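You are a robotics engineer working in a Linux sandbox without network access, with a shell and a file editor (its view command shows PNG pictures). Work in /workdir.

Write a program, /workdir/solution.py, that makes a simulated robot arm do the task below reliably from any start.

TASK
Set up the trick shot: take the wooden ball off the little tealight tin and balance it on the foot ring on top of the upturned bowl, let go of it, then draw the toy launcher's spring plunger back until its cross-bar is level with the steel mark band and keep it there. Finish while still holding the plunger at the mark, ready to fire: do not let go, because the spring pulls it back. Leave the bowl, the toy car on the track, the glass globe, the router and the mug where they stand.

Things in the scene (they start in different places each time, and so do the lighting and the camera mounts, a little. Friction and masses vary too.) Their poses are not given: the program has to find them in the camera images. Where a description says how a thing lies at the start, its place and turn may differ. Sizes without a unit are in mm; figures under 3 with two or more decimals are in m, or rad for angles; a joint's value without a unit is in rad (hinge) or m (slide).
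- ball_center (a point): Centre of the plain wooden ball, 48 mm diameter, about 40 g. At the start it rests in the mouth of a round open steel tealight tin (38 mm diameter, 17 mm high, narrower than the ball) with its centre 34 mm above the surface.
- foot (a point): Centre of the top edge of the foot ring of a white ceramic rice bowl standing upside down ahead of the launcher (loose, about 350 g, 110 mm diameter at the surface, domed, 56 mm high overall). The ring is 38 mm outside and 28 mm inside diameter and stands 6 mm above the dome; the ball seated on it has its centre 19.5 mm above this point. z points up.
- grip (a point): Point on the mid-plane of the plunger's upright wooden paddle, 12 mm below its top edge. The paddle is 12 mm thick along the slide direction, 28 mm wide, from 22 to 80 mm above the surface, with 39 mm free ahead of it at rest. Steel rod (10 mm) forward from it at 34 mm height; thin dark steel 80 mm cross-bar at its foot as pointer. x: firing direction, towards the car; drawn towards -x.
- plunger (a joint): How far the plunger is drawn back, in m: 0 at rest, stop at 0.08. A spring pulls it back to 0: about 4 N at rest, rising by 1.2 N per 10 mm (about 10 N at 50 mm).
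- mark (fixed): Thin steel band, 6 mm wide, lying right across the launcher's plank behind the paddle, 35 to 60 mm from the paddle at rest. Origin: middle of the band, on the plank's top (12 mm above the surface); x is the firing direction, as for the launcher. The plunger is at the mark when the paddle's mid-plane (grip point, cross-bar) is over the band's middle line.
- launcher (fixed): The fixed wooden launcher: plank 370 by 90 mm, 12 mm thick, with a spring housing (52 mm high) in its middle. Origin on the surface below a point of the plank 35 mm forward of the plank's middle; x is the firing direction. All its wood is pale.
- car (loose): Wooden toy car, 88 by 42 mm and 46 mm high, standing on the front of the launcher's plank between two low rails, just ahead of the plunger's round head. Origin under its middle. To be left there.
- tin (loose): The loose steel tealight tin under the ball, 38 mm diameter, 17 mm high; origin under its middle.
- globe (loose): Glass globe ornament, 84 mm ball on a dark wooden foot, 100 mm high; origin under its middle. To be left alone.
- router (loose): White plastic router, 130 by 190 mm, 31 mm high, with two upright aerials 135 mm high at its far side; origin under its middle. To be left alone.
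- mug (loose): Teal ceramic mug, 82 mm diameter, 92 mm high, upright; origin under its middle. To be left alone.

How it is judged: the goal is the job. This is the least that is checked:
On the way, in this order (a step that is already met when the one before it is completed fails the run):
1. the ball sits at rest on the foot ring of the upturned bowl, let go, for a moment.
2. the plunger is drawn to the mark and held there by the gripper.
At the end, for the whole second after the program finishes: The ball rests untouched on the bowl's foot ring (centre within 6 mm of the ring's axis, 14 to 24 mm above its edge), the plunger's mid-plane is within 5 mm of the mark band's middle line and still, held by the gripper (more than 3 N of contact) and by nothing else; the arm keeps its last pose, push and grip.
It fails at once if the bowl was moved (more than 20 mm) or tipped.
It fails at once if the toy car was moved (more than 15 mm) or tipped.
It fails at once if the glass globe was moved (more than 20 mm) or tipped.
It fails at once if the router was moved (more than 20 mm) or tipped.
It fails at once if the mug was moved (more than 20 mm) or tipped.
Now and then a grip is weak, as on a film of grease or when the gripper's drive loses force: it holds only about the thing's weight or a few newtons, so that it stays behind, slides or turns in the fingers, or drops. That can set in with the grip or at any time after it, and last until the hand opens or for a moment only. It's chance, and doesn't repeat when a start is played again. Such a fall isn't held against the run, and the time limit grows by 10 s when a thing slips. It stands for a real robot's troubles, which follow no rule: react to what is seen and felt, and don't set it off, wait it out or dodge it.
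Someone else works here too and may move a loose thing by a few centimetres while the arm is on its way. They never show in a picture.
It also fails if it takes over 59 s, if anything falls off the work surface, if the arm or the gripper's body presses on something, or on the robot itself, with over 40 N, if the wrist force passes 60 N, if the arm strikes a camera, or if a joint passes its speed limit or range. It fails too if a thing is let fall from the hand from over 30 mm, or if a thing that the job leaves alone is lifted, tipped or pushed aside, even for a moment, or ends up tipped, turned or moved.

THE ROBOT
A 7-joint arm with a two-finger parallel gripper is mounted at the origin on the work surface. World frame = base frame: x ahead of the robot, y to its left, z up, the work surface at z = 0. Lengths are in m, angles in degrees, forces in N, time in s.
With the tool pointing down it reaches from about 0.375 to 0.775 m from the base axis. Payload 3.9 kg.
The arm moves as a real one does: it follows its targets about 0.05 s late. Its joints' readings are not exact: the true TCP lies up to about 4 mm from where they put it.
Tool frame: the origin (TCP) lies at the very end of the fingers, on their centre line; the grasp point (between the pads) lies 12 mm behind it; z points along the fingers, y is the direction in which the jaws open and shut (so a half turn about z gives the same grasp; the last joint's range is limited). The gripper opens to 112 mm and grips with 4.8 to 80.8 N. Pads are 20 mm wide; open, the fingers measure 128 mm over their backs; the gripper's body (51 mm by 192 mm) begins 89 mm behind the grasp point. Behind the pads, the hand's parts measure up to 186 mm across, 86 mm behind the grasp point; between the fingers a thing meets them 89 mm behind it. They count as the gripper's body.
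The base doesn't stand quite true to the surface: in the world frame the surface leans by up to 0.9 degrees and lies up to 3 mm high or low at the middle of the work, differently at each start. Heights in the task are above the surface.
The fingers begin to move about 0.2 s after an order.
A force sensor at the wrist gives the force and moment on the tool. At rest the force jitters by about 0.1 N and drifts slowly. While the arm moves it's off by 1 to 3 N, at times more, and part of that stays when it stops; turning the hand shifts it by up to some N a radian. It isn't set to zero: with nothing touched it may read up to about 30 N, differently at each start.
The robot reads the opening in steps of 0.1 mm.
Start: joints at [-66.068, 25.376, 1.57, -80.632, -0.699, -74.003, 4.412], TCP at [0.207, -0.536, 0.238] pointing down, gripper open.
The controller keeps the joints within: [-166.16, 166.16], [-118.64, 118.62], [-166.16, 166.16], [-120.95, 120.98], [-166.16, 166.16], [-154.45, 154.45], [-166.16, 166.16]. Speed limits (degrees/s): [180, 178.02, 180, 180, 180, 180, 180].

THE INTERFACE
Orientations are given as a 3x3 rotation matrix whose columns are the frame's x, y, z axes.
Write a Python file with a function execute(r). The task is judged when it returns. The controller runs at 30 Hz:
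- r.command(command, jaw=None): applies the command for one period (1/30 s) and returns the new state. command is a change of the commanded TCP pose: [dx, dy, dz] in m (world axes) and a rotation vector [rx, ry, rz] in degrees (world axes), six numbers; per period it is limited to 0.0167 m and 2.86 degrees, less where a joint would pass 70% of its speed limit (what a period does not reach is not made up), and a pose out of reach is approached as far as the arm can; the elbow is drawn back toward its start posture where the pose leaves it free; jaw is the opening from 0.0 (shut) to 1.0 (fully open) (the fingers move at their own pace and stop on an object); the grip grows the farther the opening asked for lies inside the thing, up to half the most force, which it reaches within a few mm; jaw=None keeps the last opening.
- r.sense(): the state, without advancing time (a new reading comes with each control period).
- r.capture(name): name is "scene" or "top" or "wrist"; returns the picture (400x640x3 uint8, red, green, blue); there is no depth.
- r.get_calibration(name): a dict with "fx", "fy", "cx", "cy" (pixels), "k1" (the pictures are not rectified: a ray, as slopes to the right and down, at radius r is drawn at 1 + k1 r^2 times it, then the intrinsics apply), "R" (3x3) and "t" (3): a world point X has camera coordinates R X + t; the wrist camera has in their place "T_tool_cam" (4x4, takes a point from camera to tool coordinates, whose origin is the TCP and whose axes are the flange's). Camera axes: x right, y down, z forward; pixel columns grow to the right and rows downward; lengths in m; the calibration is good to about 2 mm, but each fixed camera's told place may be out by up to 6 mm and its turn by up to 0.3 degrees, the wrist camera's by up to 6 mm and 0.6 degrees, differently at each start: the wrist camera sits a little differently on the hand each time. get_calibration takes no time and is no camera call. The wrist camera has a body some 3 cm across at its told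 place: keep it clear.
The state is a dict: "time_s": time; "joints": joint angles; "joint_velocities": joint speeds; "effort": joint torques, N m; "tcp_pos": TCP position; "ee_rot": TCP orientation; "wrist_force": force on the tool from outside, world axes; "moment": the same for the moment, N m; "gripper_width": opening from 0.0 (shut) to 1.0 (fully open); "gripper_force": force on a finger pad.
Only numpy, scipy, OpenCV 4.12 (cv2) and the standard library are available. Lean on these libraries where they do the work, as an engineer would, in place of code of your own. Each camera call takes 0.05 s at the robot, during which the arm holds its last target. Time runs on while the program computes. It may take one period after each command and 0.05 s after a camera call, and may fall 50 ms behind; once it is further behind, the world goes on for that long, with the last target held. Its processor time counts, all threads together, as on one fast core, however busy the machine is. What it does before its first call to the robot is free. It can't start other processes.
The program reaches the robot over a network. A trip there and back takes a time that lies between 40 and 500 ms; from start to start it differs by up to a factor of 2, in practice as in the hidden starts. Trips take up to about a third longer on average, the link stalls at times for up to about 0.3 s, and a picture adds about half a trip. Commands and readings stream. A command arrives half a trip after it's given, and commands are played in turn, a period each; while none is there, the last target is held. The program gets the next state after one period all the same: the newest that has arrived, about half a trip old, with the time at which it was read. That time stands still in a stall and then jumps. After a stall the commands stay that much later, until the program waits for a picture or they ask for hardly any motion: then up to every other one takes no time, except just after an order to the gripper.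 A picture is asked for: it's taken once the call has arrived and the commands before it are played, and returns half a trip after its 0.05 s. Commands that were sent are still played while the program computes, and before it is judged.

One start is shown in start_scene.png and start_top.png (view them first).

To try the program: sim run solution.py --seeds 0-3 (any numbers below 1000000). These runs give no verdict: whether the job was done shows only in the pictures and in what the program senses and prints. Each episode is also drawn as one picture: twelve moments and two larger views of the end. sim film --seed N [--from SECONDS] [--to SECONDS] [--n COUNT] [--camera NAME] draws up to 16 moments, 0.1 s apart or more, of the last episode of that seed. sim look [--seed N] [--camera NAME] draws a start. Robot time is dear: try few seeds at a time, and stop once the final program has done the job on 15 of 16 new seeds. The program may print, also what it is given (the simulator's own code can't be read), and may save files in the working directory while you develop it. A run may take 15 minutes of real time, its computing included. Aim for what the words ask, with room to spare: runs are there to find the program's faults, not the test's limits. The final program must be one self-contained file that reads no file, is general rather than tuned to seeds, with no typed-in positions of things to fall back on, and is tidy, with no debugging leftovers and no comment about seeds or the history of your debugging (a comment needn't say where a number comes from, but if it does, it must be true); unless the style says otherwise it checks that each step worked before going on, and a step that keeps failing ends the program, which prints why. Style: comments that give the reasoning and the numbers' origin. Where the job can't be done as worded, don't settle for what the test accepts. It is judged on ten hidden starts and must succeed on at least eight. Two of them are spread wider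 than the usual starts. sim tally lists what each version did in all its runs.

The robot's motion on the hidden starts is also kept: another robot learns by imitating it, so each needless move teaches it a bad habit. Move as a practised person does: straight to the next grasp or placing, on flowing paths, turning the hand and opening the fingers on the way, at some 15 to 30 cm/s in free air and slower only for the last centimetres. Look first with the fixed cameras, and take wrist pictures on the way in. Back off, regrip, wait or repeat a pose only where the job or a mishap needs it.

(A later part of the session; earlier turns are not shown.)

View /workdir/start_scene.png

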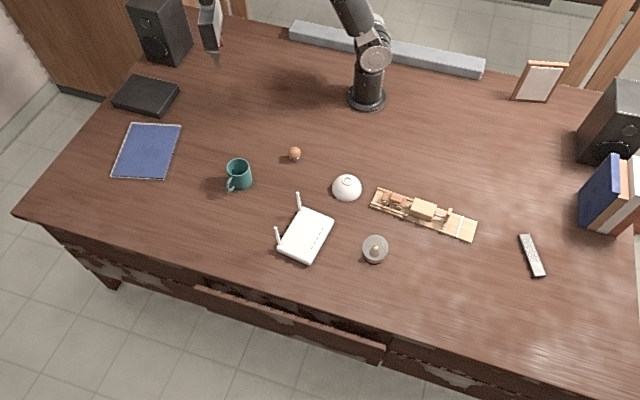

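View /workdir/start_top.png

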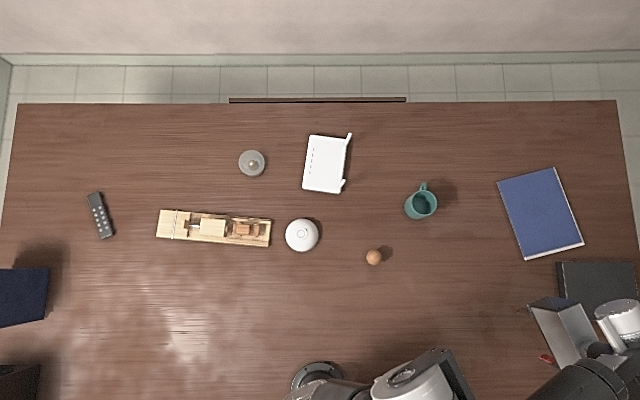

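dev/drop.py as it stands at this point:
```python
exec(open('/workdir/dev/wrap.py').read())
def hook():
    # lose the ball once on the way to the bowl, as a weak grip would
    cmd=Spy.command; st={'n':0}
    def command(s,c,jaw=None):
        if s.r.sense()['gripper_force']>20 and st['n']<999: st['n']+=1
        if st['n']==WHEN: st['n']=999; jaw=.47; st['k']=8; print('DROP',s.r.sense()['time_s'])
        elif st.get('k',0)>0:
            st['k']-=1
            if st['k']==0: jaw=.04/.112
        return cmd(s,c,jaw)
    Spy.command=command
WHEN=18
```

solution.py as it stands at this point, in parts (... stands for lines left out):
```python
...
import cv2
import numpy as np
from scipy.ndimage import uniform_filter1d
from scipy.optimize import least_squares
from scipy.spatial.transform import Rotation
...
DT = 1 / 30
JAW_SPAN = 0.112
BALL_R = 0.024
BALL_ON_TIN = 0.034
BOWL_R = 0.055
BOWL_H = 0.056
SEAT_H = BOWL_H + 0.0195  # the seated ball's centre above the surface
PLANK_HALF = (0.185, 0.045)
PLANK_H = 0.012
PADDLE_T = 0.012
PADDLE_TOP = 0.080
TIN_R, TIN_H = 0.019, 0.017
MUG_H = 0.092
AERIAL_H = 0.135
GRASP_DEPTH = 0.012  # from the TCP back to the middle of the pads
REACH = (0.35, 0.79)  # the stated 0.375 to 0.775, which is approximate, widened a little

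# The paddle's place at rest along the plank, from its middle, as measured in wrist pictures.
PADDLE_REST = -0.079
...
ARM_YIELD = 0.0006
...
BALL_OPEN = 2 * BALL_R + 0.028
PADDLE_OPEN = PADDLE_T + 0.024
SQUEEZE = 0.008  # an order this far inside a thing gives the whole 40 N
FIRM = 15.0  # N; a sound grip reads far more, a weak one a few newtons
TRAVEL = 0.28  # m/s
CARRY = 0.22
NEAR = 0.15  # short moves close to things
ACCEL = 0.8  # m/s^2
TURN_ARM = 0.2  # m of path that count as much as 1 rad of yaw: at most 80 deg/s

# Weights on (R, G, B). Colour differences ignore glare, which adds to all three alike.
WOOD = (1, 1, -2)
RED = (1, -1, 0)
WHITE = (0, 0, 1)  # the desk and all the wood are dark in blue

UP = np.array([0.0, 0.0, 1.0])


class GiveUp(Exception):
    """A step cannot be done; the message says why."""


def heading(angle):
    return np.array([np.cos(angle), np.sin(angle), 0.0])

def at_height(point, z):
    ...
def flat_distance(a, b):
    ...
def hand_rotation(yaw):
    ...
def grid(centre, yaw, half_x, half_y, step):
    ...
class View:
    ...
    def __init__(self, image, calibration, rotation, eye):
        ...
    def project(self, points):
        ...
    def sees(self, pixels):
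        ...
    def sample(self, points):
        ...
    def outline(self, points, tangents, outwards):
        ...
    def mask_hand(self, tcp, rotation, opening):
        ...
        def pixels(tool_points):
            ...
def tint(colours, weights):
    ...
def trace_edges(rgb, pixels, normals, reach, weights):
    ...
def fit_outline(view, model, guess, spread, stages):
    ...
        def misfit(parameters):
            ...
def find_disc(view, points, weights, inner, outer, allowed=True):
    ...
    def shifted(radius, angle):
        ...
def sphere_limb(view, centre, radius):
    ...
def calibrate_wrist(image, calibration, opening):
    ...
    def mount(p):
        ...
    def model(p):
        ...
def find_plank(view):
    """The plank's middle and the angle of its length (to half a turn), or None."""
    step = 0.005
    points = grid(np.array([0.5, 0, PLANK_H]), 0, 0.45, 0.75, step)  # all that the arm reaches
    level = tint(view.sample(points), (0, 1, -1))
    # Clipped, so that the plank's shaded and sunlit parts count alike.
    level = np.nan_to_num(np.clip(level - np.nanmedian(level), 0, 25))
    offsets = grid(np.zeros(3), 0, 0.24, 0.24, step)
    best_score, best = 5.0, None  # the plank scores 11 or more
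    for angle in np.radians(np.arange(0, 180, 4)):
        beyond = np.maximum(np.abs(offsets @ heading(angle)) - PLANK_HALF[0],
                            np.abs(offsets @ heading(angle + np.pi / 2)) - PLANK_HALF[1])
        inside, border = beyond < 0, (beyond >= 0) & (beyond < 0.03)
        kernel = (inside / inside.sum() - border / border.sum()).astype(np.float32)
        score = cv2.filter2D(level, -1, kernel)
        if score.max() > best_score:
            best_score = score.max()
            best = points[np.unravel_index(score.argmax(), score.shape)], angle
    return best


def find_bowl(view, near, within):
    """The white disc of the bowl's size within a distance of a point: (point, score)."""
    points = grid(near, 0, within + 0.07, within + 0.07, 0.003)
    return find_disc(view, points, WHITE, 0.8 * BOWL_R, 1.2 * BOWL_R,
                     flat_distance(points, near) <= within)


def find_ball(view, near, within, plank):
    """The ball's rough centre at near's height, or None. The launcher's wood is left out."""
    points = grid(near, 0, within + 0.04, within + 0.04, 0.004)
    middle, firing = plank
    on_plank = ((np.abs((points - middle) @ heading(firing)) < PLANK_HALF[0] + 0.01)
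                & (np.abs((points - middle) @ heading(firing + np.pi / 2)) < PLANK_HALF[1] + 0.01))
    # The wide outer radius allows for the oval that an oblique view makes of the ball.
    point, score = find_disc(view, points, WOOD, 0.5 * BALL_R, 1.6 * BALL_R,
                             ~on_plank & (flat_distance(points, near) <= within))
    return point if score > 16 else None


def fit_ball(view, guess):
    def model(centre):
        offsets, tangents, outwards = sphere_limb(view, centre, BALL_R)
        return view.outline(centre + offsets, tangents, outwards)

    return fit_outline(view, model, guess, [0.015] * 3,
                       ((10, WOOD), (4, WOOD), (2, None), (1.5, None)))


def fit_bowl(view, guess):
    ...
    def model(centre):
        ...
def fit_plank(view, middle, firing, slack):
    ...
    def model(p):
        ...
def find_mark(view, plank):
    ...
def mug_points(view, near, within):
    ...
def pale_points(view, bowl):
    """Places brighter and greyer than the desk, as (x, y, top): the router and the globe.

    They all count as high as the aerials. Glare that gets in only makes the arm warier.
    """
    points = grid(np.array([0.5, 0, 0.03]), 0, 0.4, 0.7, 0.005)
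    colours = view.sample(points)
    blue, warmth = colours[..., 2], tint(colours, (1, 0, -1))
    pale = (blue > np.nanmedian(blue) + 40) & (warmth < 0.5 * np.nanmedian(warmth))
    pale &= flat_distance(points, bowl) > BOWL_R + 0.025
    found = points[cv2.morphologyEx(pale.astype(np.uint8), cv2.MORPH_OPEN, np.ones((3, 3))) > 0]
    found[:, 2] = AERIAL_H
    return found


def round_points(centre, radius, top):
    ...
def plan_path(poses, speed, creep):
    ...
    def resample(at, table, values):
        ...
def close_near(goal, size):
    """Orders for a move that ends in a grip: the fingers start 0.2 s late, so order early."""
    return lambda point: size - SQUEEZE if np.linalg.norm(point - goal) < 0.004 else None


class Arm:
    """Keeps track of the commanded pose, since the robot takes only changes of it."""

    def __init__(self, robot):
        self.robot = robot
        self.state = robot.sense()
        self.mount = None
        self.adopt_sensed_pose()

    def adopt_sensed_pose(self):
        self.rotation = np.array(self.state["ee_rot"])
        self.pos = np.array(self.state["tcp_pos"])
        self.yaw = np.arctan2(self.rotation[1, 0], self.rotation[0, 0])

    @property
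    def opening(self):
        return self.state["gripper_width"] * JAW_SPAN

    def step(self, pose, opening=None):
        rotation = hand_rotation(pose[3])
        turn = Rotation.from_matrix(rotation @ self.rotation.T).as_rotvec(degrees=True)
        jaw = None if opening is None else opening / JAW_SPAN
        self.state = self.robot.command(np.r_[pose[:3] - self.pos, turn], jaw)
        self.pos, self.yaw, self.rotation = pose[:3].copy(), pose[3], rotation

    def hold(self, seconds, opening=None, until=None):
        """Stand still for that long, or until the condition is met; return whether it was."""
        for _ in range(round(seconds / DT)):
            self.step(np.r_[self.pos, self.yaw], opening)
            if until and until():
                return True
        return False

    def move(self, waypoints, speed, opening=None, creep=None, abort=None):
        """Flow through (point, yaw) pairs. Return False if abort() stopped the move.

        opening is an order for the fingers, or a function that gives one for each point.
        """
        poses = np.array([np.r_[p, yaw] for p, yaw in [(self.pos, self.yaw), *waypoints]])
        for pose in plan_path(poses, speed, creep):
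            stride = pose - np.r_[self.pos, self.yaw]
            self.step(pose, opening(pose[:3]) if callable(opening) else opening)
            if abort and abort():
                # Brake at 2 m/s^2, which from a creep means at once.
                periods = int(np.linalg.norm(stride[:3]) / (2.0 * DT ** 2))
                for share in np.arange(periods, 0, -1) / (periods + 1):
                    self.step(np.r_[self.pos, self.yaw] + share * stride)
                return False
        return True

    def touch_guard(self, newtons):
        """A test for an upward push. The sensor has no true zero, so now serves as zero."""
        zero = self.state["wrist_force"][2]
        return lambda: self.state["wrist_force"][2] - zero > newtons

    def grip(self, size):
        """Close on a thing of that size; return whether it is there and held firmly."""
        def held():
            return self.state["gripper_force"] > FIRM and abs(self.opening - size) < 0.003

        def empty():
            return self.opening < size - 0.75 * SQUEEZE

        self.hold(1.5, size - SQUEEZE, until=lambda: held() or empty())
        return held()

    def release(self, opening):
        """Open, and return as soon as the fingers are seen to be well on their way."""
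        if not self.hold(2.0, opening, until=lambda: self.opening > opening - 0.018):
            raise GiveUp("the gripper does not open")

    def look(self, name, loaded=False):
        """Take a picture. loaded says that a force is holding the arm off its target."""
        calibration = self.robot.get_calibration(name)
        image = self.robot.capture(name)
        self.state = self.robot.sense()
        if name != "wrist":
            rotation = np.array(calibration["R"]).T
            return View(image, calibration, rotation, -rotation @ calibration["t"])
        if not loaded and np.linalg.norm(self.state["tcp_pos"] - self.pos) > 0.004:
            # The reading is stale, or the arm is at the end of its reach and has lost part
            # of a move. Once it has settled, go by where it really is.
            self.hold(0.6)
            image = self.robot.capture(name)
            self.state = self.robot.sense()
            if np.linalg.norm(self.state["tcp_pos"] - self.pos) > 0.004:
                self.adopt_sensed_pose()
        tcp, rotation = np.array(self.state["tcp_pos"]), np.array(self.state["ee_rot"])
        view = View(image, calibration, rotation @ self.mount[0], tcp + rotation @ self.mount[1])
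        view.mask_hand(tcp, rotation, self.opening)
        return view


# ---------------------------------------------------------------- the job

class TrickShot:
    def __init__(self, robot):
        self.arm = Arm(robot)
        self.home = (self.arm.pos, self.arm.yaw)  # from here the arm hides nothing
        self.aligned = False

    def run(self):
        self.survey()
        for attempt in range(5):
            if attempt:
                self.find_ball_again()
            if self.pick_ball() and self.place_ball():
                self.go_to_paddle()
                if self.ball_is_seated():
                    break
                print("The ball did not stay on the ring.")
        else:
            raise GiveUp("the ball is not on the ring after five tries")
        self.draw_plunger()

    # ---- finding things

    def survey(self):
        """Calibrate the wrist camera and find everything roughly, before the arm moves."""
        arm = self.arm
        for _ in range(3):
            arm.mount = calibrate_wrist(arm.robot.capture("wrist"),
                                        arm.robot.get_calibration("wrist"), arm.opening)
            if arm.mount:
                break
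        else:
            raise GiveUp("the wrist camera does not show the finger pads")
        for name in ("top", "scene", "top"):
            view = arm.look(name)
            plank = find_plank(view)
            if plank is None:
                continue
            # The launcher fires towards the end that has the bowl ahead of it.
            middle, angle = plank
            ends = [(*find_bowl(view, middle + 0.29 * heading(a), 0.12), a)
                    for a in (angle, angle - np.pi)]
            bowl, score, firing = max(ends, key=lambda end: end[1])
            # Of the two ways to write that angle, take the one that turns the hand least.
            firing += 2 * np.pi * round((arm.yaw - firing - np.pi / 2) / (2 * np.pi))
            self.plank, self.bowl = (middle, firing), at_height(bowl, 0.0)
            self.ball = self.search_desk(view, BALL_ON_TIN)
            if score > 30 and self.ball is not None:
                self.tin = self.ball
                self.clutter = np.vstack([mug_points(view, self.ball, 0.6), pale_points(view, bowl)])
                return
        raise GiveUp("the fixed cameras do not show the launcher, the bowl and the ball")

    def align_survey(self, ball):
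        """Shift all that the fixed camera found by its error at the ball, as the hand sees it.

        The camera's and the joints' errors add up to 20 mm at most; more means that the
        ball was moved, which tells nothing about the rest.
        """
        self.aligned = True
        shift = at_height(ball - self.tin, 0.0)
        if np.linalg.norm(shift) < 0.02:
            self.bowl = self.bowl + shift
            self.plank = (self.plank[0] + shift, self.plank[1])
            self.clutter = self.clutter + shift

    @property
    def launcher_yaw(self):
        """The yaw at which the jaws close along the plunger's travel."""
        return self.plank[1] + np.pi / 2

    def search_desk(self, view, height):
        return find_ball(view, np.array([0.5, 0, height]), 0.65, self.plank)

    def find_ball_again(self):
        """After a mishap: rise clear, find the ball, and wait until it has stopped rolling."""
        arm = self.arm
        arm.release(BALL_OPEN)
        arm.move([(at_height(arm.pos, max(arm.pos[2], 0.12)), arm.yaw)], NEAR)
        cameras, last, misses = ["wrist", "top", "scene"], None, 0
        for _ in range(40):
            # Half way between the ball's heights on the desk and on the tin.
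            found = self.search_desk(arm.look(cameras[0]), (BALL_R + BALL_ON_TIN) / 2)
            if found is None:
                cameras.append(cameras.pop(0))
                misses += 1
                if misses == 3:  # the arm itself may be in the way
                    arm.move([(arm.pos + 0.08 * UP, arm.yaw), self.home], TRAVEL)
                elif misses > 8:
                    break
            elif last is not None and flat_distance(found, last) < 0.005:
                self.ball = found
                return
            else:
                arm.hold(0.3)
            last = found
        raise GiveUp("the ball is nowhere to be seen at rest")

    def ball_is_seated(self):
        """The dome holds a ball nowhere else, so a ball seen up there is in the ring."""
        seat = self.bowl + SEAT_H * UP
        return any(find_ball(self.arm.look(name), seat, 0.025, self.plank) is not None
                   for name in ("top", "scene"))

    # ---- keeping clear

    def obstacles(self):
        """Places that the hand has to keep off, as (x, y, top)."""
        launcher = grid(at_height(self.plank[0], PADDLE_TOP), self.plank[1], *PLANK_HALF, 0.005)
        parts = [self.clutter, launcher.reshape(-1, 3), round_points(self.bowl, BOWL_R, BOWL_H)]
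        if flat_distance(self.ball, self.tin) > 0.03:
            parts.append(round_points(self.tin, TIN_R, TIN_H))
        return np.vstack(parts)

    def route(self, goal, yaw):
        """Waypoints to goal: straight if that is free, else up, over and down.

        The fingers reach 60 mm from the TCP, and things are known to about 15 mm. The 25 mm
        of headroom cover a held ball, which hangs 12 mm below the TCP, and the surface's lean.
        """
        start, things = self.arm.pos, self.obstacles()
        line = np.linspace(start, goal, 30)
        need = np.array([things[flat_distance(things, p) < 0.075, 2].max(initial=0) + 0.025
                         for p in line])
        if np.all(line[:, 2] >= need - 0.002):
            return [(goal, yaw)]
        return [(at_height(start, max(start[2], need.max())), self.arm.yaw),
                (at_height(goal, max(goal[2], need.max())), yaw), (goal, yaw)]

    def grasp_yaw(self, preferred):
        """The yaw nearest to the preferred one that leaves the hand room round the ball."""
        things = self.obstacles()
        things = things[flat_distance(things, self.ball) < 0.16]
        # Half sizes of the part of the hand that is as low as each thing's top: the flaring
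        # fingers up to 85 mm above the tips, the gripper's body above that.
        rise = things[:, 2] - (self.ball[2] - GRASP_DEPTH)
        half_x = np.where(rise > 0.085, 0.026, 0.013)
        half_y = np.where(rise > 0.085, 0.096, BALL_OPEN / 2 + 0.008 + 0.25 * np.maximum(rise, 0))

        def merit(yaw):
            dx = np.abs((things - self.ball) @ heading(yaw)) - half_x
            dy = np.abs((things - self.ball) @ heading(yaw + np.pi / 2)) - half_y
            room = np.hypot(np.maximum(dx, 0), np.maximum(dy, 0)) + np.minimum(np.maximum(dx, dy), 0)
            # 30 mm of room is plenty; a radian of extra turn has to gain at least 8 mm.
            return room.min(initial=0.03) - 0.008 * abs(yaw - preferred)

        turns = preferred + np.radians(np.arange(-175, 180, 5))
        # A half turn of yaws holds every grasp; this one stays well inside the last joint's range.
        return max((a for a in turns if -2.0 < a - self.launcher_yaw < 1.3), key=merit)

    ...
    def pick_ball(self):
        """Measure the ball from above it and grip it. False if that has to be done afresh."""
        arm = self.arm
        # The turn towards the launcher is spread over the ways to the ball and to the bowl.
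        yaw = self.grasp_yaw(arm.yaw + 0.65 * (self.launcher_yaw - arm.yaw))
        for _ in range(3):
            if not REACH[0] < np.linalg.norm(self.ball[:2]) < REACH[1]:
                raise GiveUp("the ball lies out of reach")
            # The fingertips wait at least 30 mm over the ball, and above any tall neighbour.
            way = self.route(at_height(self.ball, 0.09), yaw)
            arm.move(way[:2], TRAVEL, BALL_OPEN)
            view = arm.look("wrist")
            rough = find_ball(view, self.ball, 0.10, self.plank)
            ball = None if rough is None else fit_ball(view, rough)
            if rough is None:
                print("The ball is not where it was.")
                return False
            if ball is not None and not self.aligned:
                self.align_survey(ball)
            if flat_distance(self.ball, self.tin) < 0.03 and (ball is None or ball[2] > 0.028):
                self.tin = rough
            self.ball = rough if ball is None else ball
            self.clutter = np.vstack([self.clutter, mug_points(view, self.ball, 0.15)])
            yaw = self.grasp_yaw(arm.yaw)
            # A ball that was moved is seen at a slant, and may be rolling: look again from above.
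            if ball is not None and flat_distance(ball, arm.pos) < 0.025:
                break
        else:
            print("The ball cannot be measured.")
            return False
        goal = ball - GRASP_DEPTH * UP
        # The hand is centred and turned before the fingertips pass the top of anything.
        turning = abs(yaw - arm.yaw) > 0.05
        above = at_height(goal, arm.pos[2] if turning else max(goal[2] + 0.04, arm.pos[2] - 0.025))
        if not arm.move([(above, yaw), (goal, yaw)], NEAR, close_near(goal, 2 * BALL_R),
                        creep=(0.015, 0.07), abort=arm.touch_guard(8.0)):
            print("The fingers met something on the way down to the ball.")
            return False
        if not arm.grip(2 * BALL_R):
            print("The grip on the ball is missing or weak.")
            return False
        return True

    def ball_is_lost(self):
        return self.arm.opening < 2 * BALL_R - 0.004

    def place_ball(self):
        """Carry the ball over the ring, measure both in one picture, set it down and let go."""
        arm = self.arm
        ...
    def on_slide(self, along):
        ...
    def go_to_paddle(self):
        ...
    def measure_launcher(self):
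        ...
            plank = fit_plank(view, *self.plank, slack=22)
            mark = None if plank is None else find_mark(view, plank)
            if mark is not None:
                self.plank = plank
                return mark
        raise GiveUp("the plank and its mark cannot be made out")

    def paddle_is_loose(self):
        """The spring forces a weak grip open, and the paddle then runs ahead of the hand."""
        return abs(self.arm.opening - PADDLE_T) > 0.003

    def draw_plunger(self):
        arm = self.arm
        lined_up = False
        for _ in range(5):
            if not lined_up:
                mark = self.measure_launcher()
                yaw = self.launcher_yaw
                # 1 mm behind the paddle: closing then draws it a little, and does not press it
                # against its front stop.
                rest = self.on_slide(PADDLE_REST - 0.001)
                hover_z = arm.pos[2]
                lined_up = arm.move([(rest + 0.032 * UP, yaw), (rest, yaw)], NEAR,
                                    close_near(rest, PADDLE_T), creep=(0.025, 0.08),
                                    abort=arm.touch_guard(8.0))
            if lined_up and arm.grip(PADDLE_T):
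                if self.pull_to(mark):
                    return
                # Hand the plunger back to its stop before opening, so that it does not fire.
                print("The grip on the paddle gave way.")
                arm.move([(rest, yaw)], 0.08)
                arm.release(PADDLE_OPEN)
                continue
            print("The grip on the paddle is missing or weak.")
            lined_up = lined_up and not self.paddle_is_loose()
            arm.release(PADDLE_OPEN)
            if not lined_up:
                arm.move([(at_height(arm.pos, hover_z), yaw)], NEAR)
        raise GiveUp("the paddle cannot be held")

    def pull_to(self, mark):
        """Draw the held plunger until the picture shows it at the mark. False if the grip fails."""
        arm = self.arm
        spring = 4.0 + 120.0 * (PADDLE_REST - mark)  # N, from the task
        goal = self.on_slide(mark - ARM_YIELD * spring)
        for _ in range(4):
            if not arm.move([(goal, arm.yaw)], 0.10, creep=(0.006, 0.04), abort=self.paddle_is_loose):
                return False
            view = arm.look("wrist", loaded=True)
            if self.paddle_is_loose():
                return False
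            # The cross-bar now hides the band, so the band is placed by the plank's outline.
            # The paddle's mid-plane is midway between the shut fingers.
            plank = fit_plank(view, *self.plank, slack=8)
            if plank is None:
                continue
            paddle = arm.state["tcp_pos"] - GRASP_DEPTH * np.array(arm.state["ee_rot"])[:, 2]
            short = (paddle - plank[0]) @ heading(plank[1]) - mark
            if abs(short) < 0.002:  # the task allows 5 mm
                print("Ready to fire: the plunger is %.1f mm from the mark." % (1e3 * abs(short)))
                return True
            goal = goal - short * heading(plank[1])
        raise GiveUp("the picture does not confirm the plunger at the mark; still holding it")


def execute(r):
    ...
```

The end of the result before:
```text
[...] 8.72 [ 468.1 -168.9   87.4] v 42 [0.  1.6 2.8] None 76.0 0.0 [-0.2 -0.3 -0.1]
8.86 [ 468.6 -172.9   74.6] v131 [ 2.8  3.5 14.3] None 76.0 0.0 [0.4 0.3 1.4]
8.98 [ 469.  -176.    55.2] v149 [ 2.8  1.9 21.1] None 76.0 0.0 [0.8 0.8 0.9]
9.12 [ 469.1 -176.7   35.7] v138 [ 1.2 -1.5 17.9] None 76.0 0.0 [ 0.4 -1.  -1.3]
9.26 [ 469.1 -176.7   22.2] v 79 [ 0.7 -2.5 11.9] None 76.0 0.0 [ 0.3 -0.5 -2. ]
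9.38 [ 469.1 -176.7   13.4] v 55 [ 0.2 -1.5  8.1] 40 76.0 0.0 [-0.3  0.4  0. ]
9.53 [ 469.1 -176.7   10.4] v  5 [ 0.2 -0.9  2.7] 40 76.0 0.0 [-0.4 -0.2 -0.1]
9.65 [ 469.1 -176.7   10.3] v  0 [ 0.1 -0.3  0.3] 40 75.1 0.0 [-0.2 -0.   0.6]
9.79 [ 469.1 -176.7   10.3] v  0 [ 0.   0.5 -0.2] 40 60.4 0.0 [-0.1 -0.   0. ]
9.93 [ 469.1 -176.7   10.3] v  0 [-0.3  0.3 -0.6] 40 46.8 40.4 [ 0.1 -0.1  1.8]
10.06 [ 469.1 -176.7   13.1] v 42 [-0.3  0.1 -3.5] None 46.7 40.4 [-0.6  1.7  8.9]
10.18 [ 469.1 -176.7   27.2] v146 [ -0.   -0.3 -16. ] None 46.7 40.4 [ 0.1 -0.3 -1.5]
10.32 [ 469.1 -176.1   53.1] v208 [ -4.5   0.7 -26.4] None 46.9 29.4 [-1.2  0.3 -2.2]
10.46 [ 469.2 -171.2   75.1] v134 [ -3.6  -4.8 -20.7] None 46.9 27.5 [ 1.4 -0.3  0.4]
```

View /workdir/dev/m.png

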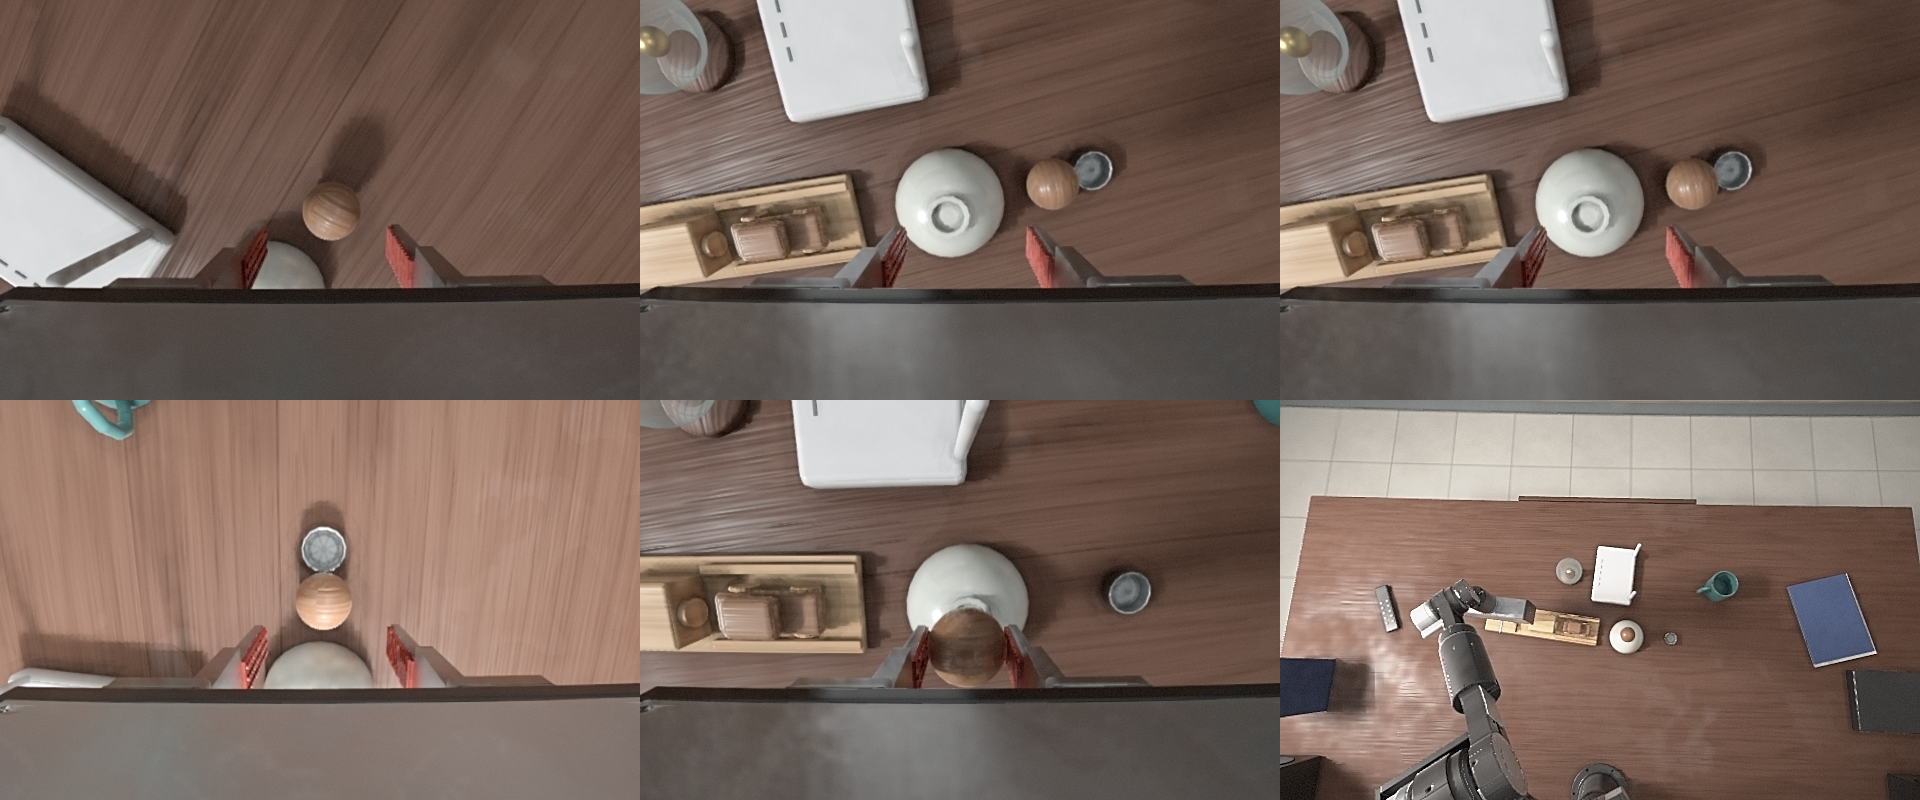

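```bash
cd /workdir; python3 - <<'E'
s=open('solution.py').read()
def rep(a,b):
    global s
    assert s.count(a)==1,(s.count(a),a); s=s.replace(a,b)
def between(a,b,new):
    global s
    i=s.index(a); j=s.index(b,i); s=s[:i]+new+s[j:]
rep('''PADDLE_TOP = 0.080
''','''PADDLE_TOP = 0.080
CAR_TOP = PLANK_H + 0.046
''')
between('def find_ball(','def fit_ball','''def find_ball(view, near, within, plank, least=16):
    """The ball's rough centre at near's height, or None. The launcher's wood is left out.

    In the open the ball scores 30 to 70, in the arm's shadow down to 20.
    """
    points = grid(near, 0, within + 0.04, within + 0.04, 0.004)
    middle, firing = plank
    on_plank = ((np.abs((points - middle) @ heading(firing)) < PLANK_HALF[0] + 0.01)
                & (np.abs((points - middle) @ heading(firing + np.pi / 2)) < PLANK_HALF[1] + 0.01))
    # The wide outer radius allows for the oval that an oblique view makes of the ball.
    point, score = find_disc(view, points, WOOD, 0.5 * BALL_R, 1.6 * BALL_R,
                             ~on_plank & (flat_distance(points, near) <= within))
    return point if score > least else None


def measure_ball(view, near, within, plank):
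    """The ball's exact centre from a wrist picture, or None.

    The outline's fit is the real test here, so a faint candidate is given its chance.
    """
    rough = find_ball(view, near, within, plank, least=8)
    return None if rough is None else fit_ball(view, rough)


def find_tin(view, ball):
    """The empty tin, a small grey disc, if it stands near the ball; else None."""
    points = grid(at_height(ball, TIN_H / 2), 0, 0.14, 0.14, 0.003)
    point, score = find_disc(view, points, (-1, 0, 1), 0.6 * TIN_R, 1.6 * TIN_R,
                             flat_distance(points, ball) > 0.03)
    return point if score > 12 else None


''')
between('    def grip(self','    def release','''    def grip(self, size):
        """Close on a thing of that size; return whether it is there and held firmly.

        If it is between the fingers but they press only feebly, they take hold afresh.
        """
        for _ in range(3):
            self.hold(1.5, size - SQUEEZE, until=lambda: self.opening < size + 0.001)
            if self.hold(0.3, until=lambda: self.spans(size) and self.is_firm()):
                return True
            if not self.spans(size):
                break
            print("The grip is weak: taking hold again.")
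            self.release(size + 0.024)
        return False

    def spans(self, size):
        return abs(self.opening - size) < 0.003

    def is_firm(self):
        return self.state["gripper_force"] > FIRM

''')
rep('''        self.aligned = False
''','''        self.aligned = False
        self.tin = None  # where it stands, once it is seen empty
''')
rep('''            self.ball = self.search_desk(view, BALL_ON_TIN)
            if score > 30 and self.ball is not None:
                self.tin = self.ball
''','''            self.ball = find_ball(view, DESK + BALL_ON_TIN * UP, DESK_RADIUS, self.plank)
            if score > 30 and self.ball is not None:
''')
rep('''UP = np.array([0.0, 0.0, 1.0])
''','''UP = np.array([0.0, 0.0, 1.0])
# The area that is searched: all that the arm reaches ahead of its base.
DESK, DESK_RADIUS = np.array([0.5, 0.0, 0.0]), 0.65
''')
rep("grid(np.array([0.5, 0, PLANK_H]), 0, 0.45, 0.75, step)  # all that the arm reaches","grid(DESK + PLANK_H * UP, 0, 0.45, 0.75, step)")
rep("grid(np.array([0.5, 0, 0.03]), 0, 0.4, 0.7, 0.005)","grid(DESK + 0.03 * UP, 0, 0.4, 0.7, 0.005)")
rep("at_height(ball - self.tin, 0.0)","at_height(ball - self.ball, 0.0)")
between('    def search_desk','    # ---- keeping clear','''    def find_ball_again(self):
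        """After a mishap: rise clear, find the ball, and wait until it has stopped rolling."""
        arm = self.arm
        self.aligned = True  # from now on the ball says nothing about the camera's error
        arm.release(BALL_OPEN)
        # High enough to be off a ball that has dropped into the ring.
        clear = 0.12 if flat_distance(arm.pos, self.bowl) < 0.10 else BALL_HOVER
        arm.move([(at_height(arm.pos, max(arm.pos[2], clear)), arm.yaw)], NEAR)
        cameras, last, misses = ["wrist", "top", "scene"], self.ball, 0
        for _ in range(40):
            view = arm.look(cameras[0])
            if cameras[0] == "wrist":
                found = measure_ball(view, at_height(arm.pos, BALL_R), 0.3, self.plank)
            else:
                found = find_ball(view, DESK + BALL_R * UP, DESK_RADIUS, self.plank, least=22)
            if found is None:
                cameras.append(cameras.pop(0))
                misses += 1
                if misses == 3:  # the arm itself may be in the way
                    arm.move([(at_height(arm.pos, self.home[0][2]), arm.yaw), self.home], TRAVEL)
                elif misses > 8:
                    break
                continue
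            if flat_distance(found, last) < 0.005:
                self.ball = found
                self.note_neighbours(view)
                return
            last = found
            arm.hold(0.3)
        raise GiveUp("the ball is nowhere to be seen at rest")

    def note_neighbours(self, view):
        """The mug may have been moved, and a falling ball may have shoved the tin."""
        self.clutter = np.vstack([self.clutter, mug_points(view, self.ball, 0.15)])
        if self.ball_was_lost:
            tin = find_tin(view, self.ball)
            self.tin = self.tin if tin is None else tin

    def ball_is_seated(self):
        """The dome holds a ball nowhere else, so a ball seen over its middle is in the ring."""
        for name in ("top", "scene"):
            view = self.arm.look(name)
            bowl, score = find_bowl(view, self.bowl + 0.01 * UP, 0.08)
            if score > 20:  # this camera has a free view of it
                if flat_distance(bowl, self.bowl) > 0.025:
                    self.bowl = at_height(bowl, self.bowl[2])
                seat = at_height(bowl, self.bowl[2] + SEAT_H)
                return find_ball(view, seat, 0.025, self.plank) is not None
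        raise GiveUp("the fixed cameras do not show the bowl")

''')
rep('''        self.aligned = True  # from now on the ball says nothing about the camera's error
''','''        self.ball_was_lost = True
''')
rep('''        self.aligned = False
''','''        self.ball_was_lost = False
''')
rep('''        self.aligned = True
''','')
between('    def obstacles','    def grasp_yaw','''    def obstacles(self):
        """Places that the hand has to keep off, as (x, y, top)."""
        launcher = grid(at_height(self.plank[0], CAR_TOP), self.plank[1], *PLANK_HALF, 0.005)
        parts = [self.clutter, launcher.reshape(-1, 3), round_points(self.bowl, BOWL_R, BOWL_H),
                 round_points(self.on_slide(PADDLE_REST), 0.015, PADDLE_TOP)]
        if self.tin is not None:
            parts.append(round_points(self.tin, TIN_R, TIN_H))
        return np.vstack(parts)

    def route(self, goal, yaw):
        """Waypoints to goal: straight if that is free, else up, over and down.

        The fingers reach 60 mm from the TCP; the rest of the berth is for a thing that has
        been moved. It is narrower for the router, most of which is far lower than it counts.
        The 25 mm of headroom cover a held ball, 12 mm below the TCP, and the surface's lean.
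        """
        start, things = self.arm.pos, self.obstacles()
        berth = np.where(things[:, 2] < AERIAL_H, 0.10, 0.08)
        line = np.linspace(start, goal, 30)
        need = np.array([things[flat_distance(things, p) < berth, 2].max(initial=0) + 0.025
                         for p in line])
        if np.all(line[:, 2] >= need - 0.002):
            return [(goal, yaw)]
        return [(at_height(start, max(start[2], need.max())), self.arm.yaw),
                (at_height(goal, max(goal[2], need.max())), yaw), (goal, yaw)]

''')
between('        for _ in range(3):\n            if not REACH','    def ball_is_lost','''        for look in range(3):
            if not REACH[0] < np.linalg.norm(self.ball[:2]) < REACH[1]:
                raise GiveUp("the ball lies out of reach")
            # Without the route's way down: next to something tall, look from above that.
            arm.move(self.route(at_height(self.ball, BALL_HOVER), yaw)[:2], TRAVEL, BALL_OPEN)
            view = arm.look("wrist")
            ball = measure_ball(view, self.ball, 0.10, self.plank)
            if ball is None:
                print("The ball is not where it was.")
                return False
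            if look == 0 and not self.ball_was_lost:
                self.align_survey(ball)
            # A fallen ball that is off its place is still rolling; one that was moved far
            # is seen at a slant. Either is looked at again from above.
            settled = flat_distance(ball, self.ball) < (0.015 if self.ball_was_lost else 0.06)
            self.ball = ball
            self.note_neighbours(view)
            yaw = self.grasp_yaw(arm.yaw)
            if settled:
                break
        else:
            print("The ball does not lie still.")
            return False
        goal = ball - GRASP_DEPTH * UP
        # The hand is centred and turned before the fingertips pass the top of anything.
        aside = abs(yaw - arm.yaw) > 0.05 or flat_distance(ball, arm.pos) > 0.02
        above = at_height(goal, arm.pos[2] - (0.0 if aside else 0.025))
        # A fallen ball may lie beside something that was not seen, so feel the way down.
        creep = (0.03, 0.035) if self.ball_was_lost else (0.015, 0.07)
        if not arm.move([(above, yaw), (goal, yaw)], NEAR, close_near(goal, 2 * BALL_R),
                        creep, abort=arm.touch_guard(8.0)):
            print("The fingers met something on the way down to the ball.")
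            return False
        if not arm.grip(2 * BALL_R):
            print("The fingers did not get a firm hold of the ball.")
            return False
        return True

''')
rep('''SQUEEZE =''','''BALL_HOVER = 0.09  # the TCP's height for a look at the ball: some 30 mm above its top
SQUEEZE =''')
between('    def paddle_is_loose','    def draw_plunger','''    def paddle_is_loose(self):
        """The spring forces a weak grip open, and the paddle then runs ahead of the hand."""
        return not self.arm.spans(PADDLE_T)

''')
rep('''            print("The grip on the paddle is missing or weak.")
            lined_up = lined_up and not self.paddle_is_loose()
            arm.release(PADDLE_OPEN)
            if not lined_up:
                arm.move([(at_height(arm.pos, hover_z), yaw)], NEAR)
''','''            print("The fingers did not get a firm hold of the paddle.")
            lined_up = False
            arm.release(PADDLE_OPEN)
            arm.move([(at_height(arm.pos, hover_z), yaw)], NEAR)
''')
rep('''            view = arm.look("wrist", loaded=True)
            if self.paddle_is_loose():
''','''            arm.hold(0.1)  # under load the arm takes longer to catch up
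            view = arm.look("wrist", loaded=True)
            if self.paddle_is_loose() or not arm.is_firm():
''')
open('solution.py','w').write(s)
E
sed -i 's/^WHEN=18/WHEN=32/' dev/drop.py; sed -i "s/\['gripper_force'\]>20/['gripper_force']>1/" dev/drop.py
python3 dev/t3.py | cut -c1-130 | awk 'NR%3==0'; sim run dev/drop.py --seeds 8-10
```

```text
6 [(5, 4.0), (87, 3.0), (56, 3.0)] [-33.2 -18.2 -14. ] [0.238, 0.16, 0.09] [0.16, 0.16, 0.088]
9 [(2, 2.0), (87, 3.0), (42, 4.0)] [-28. -28.  -6.] [0.09] [0.081, 0.088, 0.088]
12 [(7, 6.0), (105, 1.0), (41, 19.0)] [-20.2 -20.2   6. ] [0.09] [0.083, 0.088, 0.088]
15 [(4, 1.0), (82, 2.0), (48, 7.0)] [-33.2 -33.2 -14. ] [0.09] [0.081, 0.088, 0.088]
18 [(7, 6.0), (87, 1.0), (40, 14.0)] [-20.2 -20.2   6. ] [0.09] [0.16, 0.16, 0.088]
21 [(5, 4.0), (96, 3.0), (29, 3.0)] [-28.   2.  -6.] [0.09] [0.083, 0.088, 0.088]
30 [(7, 5.0), (101, 0.0), (38, 3.0)] [-25.4 -25.4  -2. ] [0.09] [0.117, 0.117, 0.088]
33 [(9, 3.0), (102, 4.0), (44, 3.0)] [-33.2 -33.2 -14. ] [0.09] [0.083, 0.088, 0.088]
36 [(16, 12.0), (73, 2.0), (52, 19.0)] [-22.8 -22.8   2. ] [0.09] [0.081, 0.088, 0.088]
39 [(7, 6.0), (95, 1.0), (64, 3.0)] [-28. -23.  -6.] [0.238, 0.117, 0.09] [0.117, 0.117, 0.088]
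42 [(24, 10.0), (85, 2.0), (50, 2.0)] [-28. -28.  -6.] [0.09] [0.081, 0.088, 0.088]
45 [(6, 4.0), (68, 2.0), (52, 3.0)] [-17.6 -17.6  10. ] [0.09] [0.081, 0.088, 0.088]
48 [(4, 1.0), (55, 2.0), (52, 5.0)] [-22.8 -22.8   2. ] [0.238, 0.117, 0.09] [0.117, 0.117, 0.088]
51 [(8, 5.0), (101, 4.0), (49, 2.0)] [-20.2 -70.2   6. ] [0.238, 0.117, 0.09] [0.117, 0.117, 0.088]
54 [(7, 5.0), (82, 2.0), (47, 4.0)] [-15. -75.  14.] [0.238, 0.117, 0.09] [0.117, 0.117, 0.088]
57 [(6, 3.0), (92, 1.0), (54, 18.0)] [-30.6 -90.6 -10. ] [0.238, 0.117, 0.09] [0.117, 0.117, 0.088]
[ 0.8 -0.7  0.7] [2.7 2.4 2.7] [5.3 6.4 5.4]
seed 8: ran (22.37 s, 0.44 s of it while the program computed)
  peaks (forces smoothed over 0.04 s; joint_speed as a share of its limit): {'wrist_N': 8.7, 'joint_speed': 0.18}
  printed:
      0.43 find_disc [[359.7, 629.4, 12.0], 6597.7001953125]
      0.43 find_disc [[507.3, 7.6, 12.0], 101632.796875]
      0.43 find_disc [[500.0, -176.0, 34.0], 39807.6015625]
      3.19 find_disc [[496.0, -172.0, 34.0], 30750.0]
      3.19 fit_ball [498.5, -181.9, 34.0]
    DROP 5.5333
    The ball slipped from the fingers.
      7.46 find_disc [[489.8, 9.7, 24.0], 25437.5]
      7.46 fit_ball [506.9, -1.6, 71.0]
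      7.95 find_disc [[505.8, 5.7, 24.0], 23414.099609375]
      7.95 fit_ball [507.5, -1.5, 71.0]
      7.95 find_disc [[645.5, -43.5, 8.5], 18312.5]
      8.73 find_disc [[487.5, -1.5, 71.0], 9726.599609375]
      8.73 fit_ball [478.6, -0.2, -34.2]
      8.73 find_disc [[487.6, -45.2, 8.5], 16554.69921875]
      9.50 find_disc [[486.6, 3.8, -34.2], 31314.5]
      9.50 fit_ball [507.8, -1.2, 70.7]
      9.50 find_disc [[648.8, -31.2, 8.5], 19328.099609375]
      10.22 find_disc [[491.8, -13.2, 70.7], 12847.7001953125]
      10.22 fit_ball [458.9, -14.8, -18.0]
      10.22 find_disc [[482.9, 42.2, 8.5], 17523.0]
    The ball does not lie still.
      10.99 find_disc [[491.8, 10.8, 24.0], 24281.19921875]
      10.99 fit_ball [506.7, -1.0, 70.2]
      11.65 find_disc [[483.8, 10.8, 24.0], 22501.0]
      11.65 fit_ball [507.0, -1.4, 70.2]
      11.65 find_disc [[648.0, -34.4, 8.5], 18062.5]
      12.45 find_disc [[507.0, 6.6, 70.2], 12751.0]
      12.45 fit_ball [507.6, -1.2, 71.6]
      12.45 find_disc [[486.6, 40.8, 8.5], 24798.80078125]
      14.91 fit_ball [505.2, 2.1, 109.0]
      14.91 find_disc [[496.8, 4.7, 13.0], 86593.796875]
      14.97 fit_bowl [507.1, -2.2, -1.6]
      18.47 find_disc [[507.1, 3.8, 8.4], 92231.3984375]
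      18.47 find_disc [[511.1, -0.2, 73.9], 33568.3984375]
      18.64 fit_plank [[478.4, 272.7, 8.4], -1441.2]
      18.64 find_mark -118.8
      21.02 fit_plank [[478.7, 273.1, 7.8], -1442.9]
    Ready to fire: the plunger is 1.8 mm from the mark.
    end 21.025 [463.5 389.   52.3] 11.806458519179303 40.50364315509796
    log 9830
seed 9: ran (21.82 s, 0.18 s of it while the program computed)
  peaks (forces smoothed over 0.04 s; joint_speed as a share of its limit): {'wrist_N': 10.59, 'joint_speed': 0.21}
  printed:
      0.36 find_disc [[465.7, 474.4, 12.0], 5119.10009765625]
      0.36 find_disc [[484.3, -168.4, 12.0], 97453.1015625]
      0.42 find_disc [[536.0, -380.0, 34.0], 47232.3984375]
      2.59 find_disc [[520.0, -380.0, 34.0], 41385.69921875]
      2.59 fit_ball [519.4, -389.2, 36.4]
    DROP 5.05
    The ball slipped from the fingers.
      6.83 find_disc [[580.0, -319.0, 24.0], 2502.0]
      6.96 find_disc [[420.0, -512.0, 24.0], 49366.19921875]
      7.41 find_disc [[408.0, -540.0, 24.0], 44492.19921875]
      7.86 find_disc [[396.0, -552.0, 24.0], 43531.19921875]
      8.29 find_disc [[396.0, -552.0, 24.0], 43625.0]
      8.29 find_disc [[426.0, -678.0, 8.5], 35886.69921875]
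      10.34 find_disc [[388.0, -548.0, 24.0], 51777.30078125]
      10.34 fit_ball [386.1, -556.0, 27.5]
      10.34 find_disc [[422.1, -679.0, 8.5], 68933.6015625]
      14.85 fit_ball [466.6, -177.8, 99.5]
      14.85 find_disc [[461.7, -174.6, 5.0], 124186.5]
      14.85 fit_bowl [469.7, -181.6, -0.7]
      18.16 find_disc [[481.7, -172.6, 9.3], 105365.203125]
      18.16 find_disc [[481.7, -176.6, 74.8], 58906.19921875]
      18.28 fit_plank [[433.5, 82.6, 10.2], -1438.0]
      18.28 find_mark -122.5
      20.49 fit_plank [[434.0, 82.8, 10.2], -1438.2]
    Ready to fire: the plunger is 1.9 mm from the mark.
    end 20.4917 [416.7 206.   54.1] 11.806458519179303 40.317068696022034
    log 1225
seed 10: ran (20.62 s, 0.23 s of it while the program computed)
  peaks (forces smoothed over 0.04 s; joint_speed as a share of its limit): {'wrist_N': 16.63, 'joint_speed': 0.32}
  printed:
      0.36 find_disc [[565.4, 432.6, 12.0], 7750.0]
      0.36 find_disc [[503.6, -30.6, 12.0], 85732.3984375]
      0.42 find_disc [[504.0, -316.0, 34.0], 59661.1015625]
      2.62 find_disc [[496.0, -312.0, 34.0], 59288.1015625]
      2.62 fit_ball [499.6, -322.6, 34.7]
    DROP 5.0833
    The ball slipped from the fingers.
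      7.50 find_disc [[491.3, -106.9, 24.0], 54564.3984375]
      7.50 fit_ball [495.8, -112.6, 26.6]
      7.94 find_disc [[499.3, -106.9, 24.0], 55375.0]
      7.94 fit_ball [495.9, -112.5, 26.0]
      7.94 find_disc [[495.9, -157.5, 8.5], 7023.39990234375]
      9.52 find_disc [[495.9, -104.5, 26.0], 48962.8984375]
      9.52 fit_ball [495.9, -112.9, 24.8]
      9.52 find_disc [[528.9, -85.9, 8.5], 10598.599609375]
      13.60 fit_ball [497.7, -38.8, 95.7]
      13.60 find_disc [[490.3, -28.2, 5.0], 97636.703125]
      13.65 fit_bowl [497.1, -38.0, 0.8]
      16.93 find_disc [[500.1, -29.0, 10.8], 86441.3984375]
      16.93 find_disc [[500.1, -33.0, 76.3], 55500.0]
      17.06 fit_plank [[540.5, 249.6, 14.3], -1726.1]
      17.06 find_mark -127.8
      19.30 fit_plank [[540.7, 249.8, 14.3], -1724.8]
    Ready to fire: the plunger is 0.3 mm from the mark.
    end 19.3 [560.  376.2  58.2] 11.806458519179303 40.54449677467346
    log 9230
seed 8 drawn, picture: /workdir/pics/film_16_8.png
seed 9 drawn, picture: /workdir/pics/film_16_9.png
seed 10 drawn, picture: /workdir/pics/film_16_10.png
3 run
```

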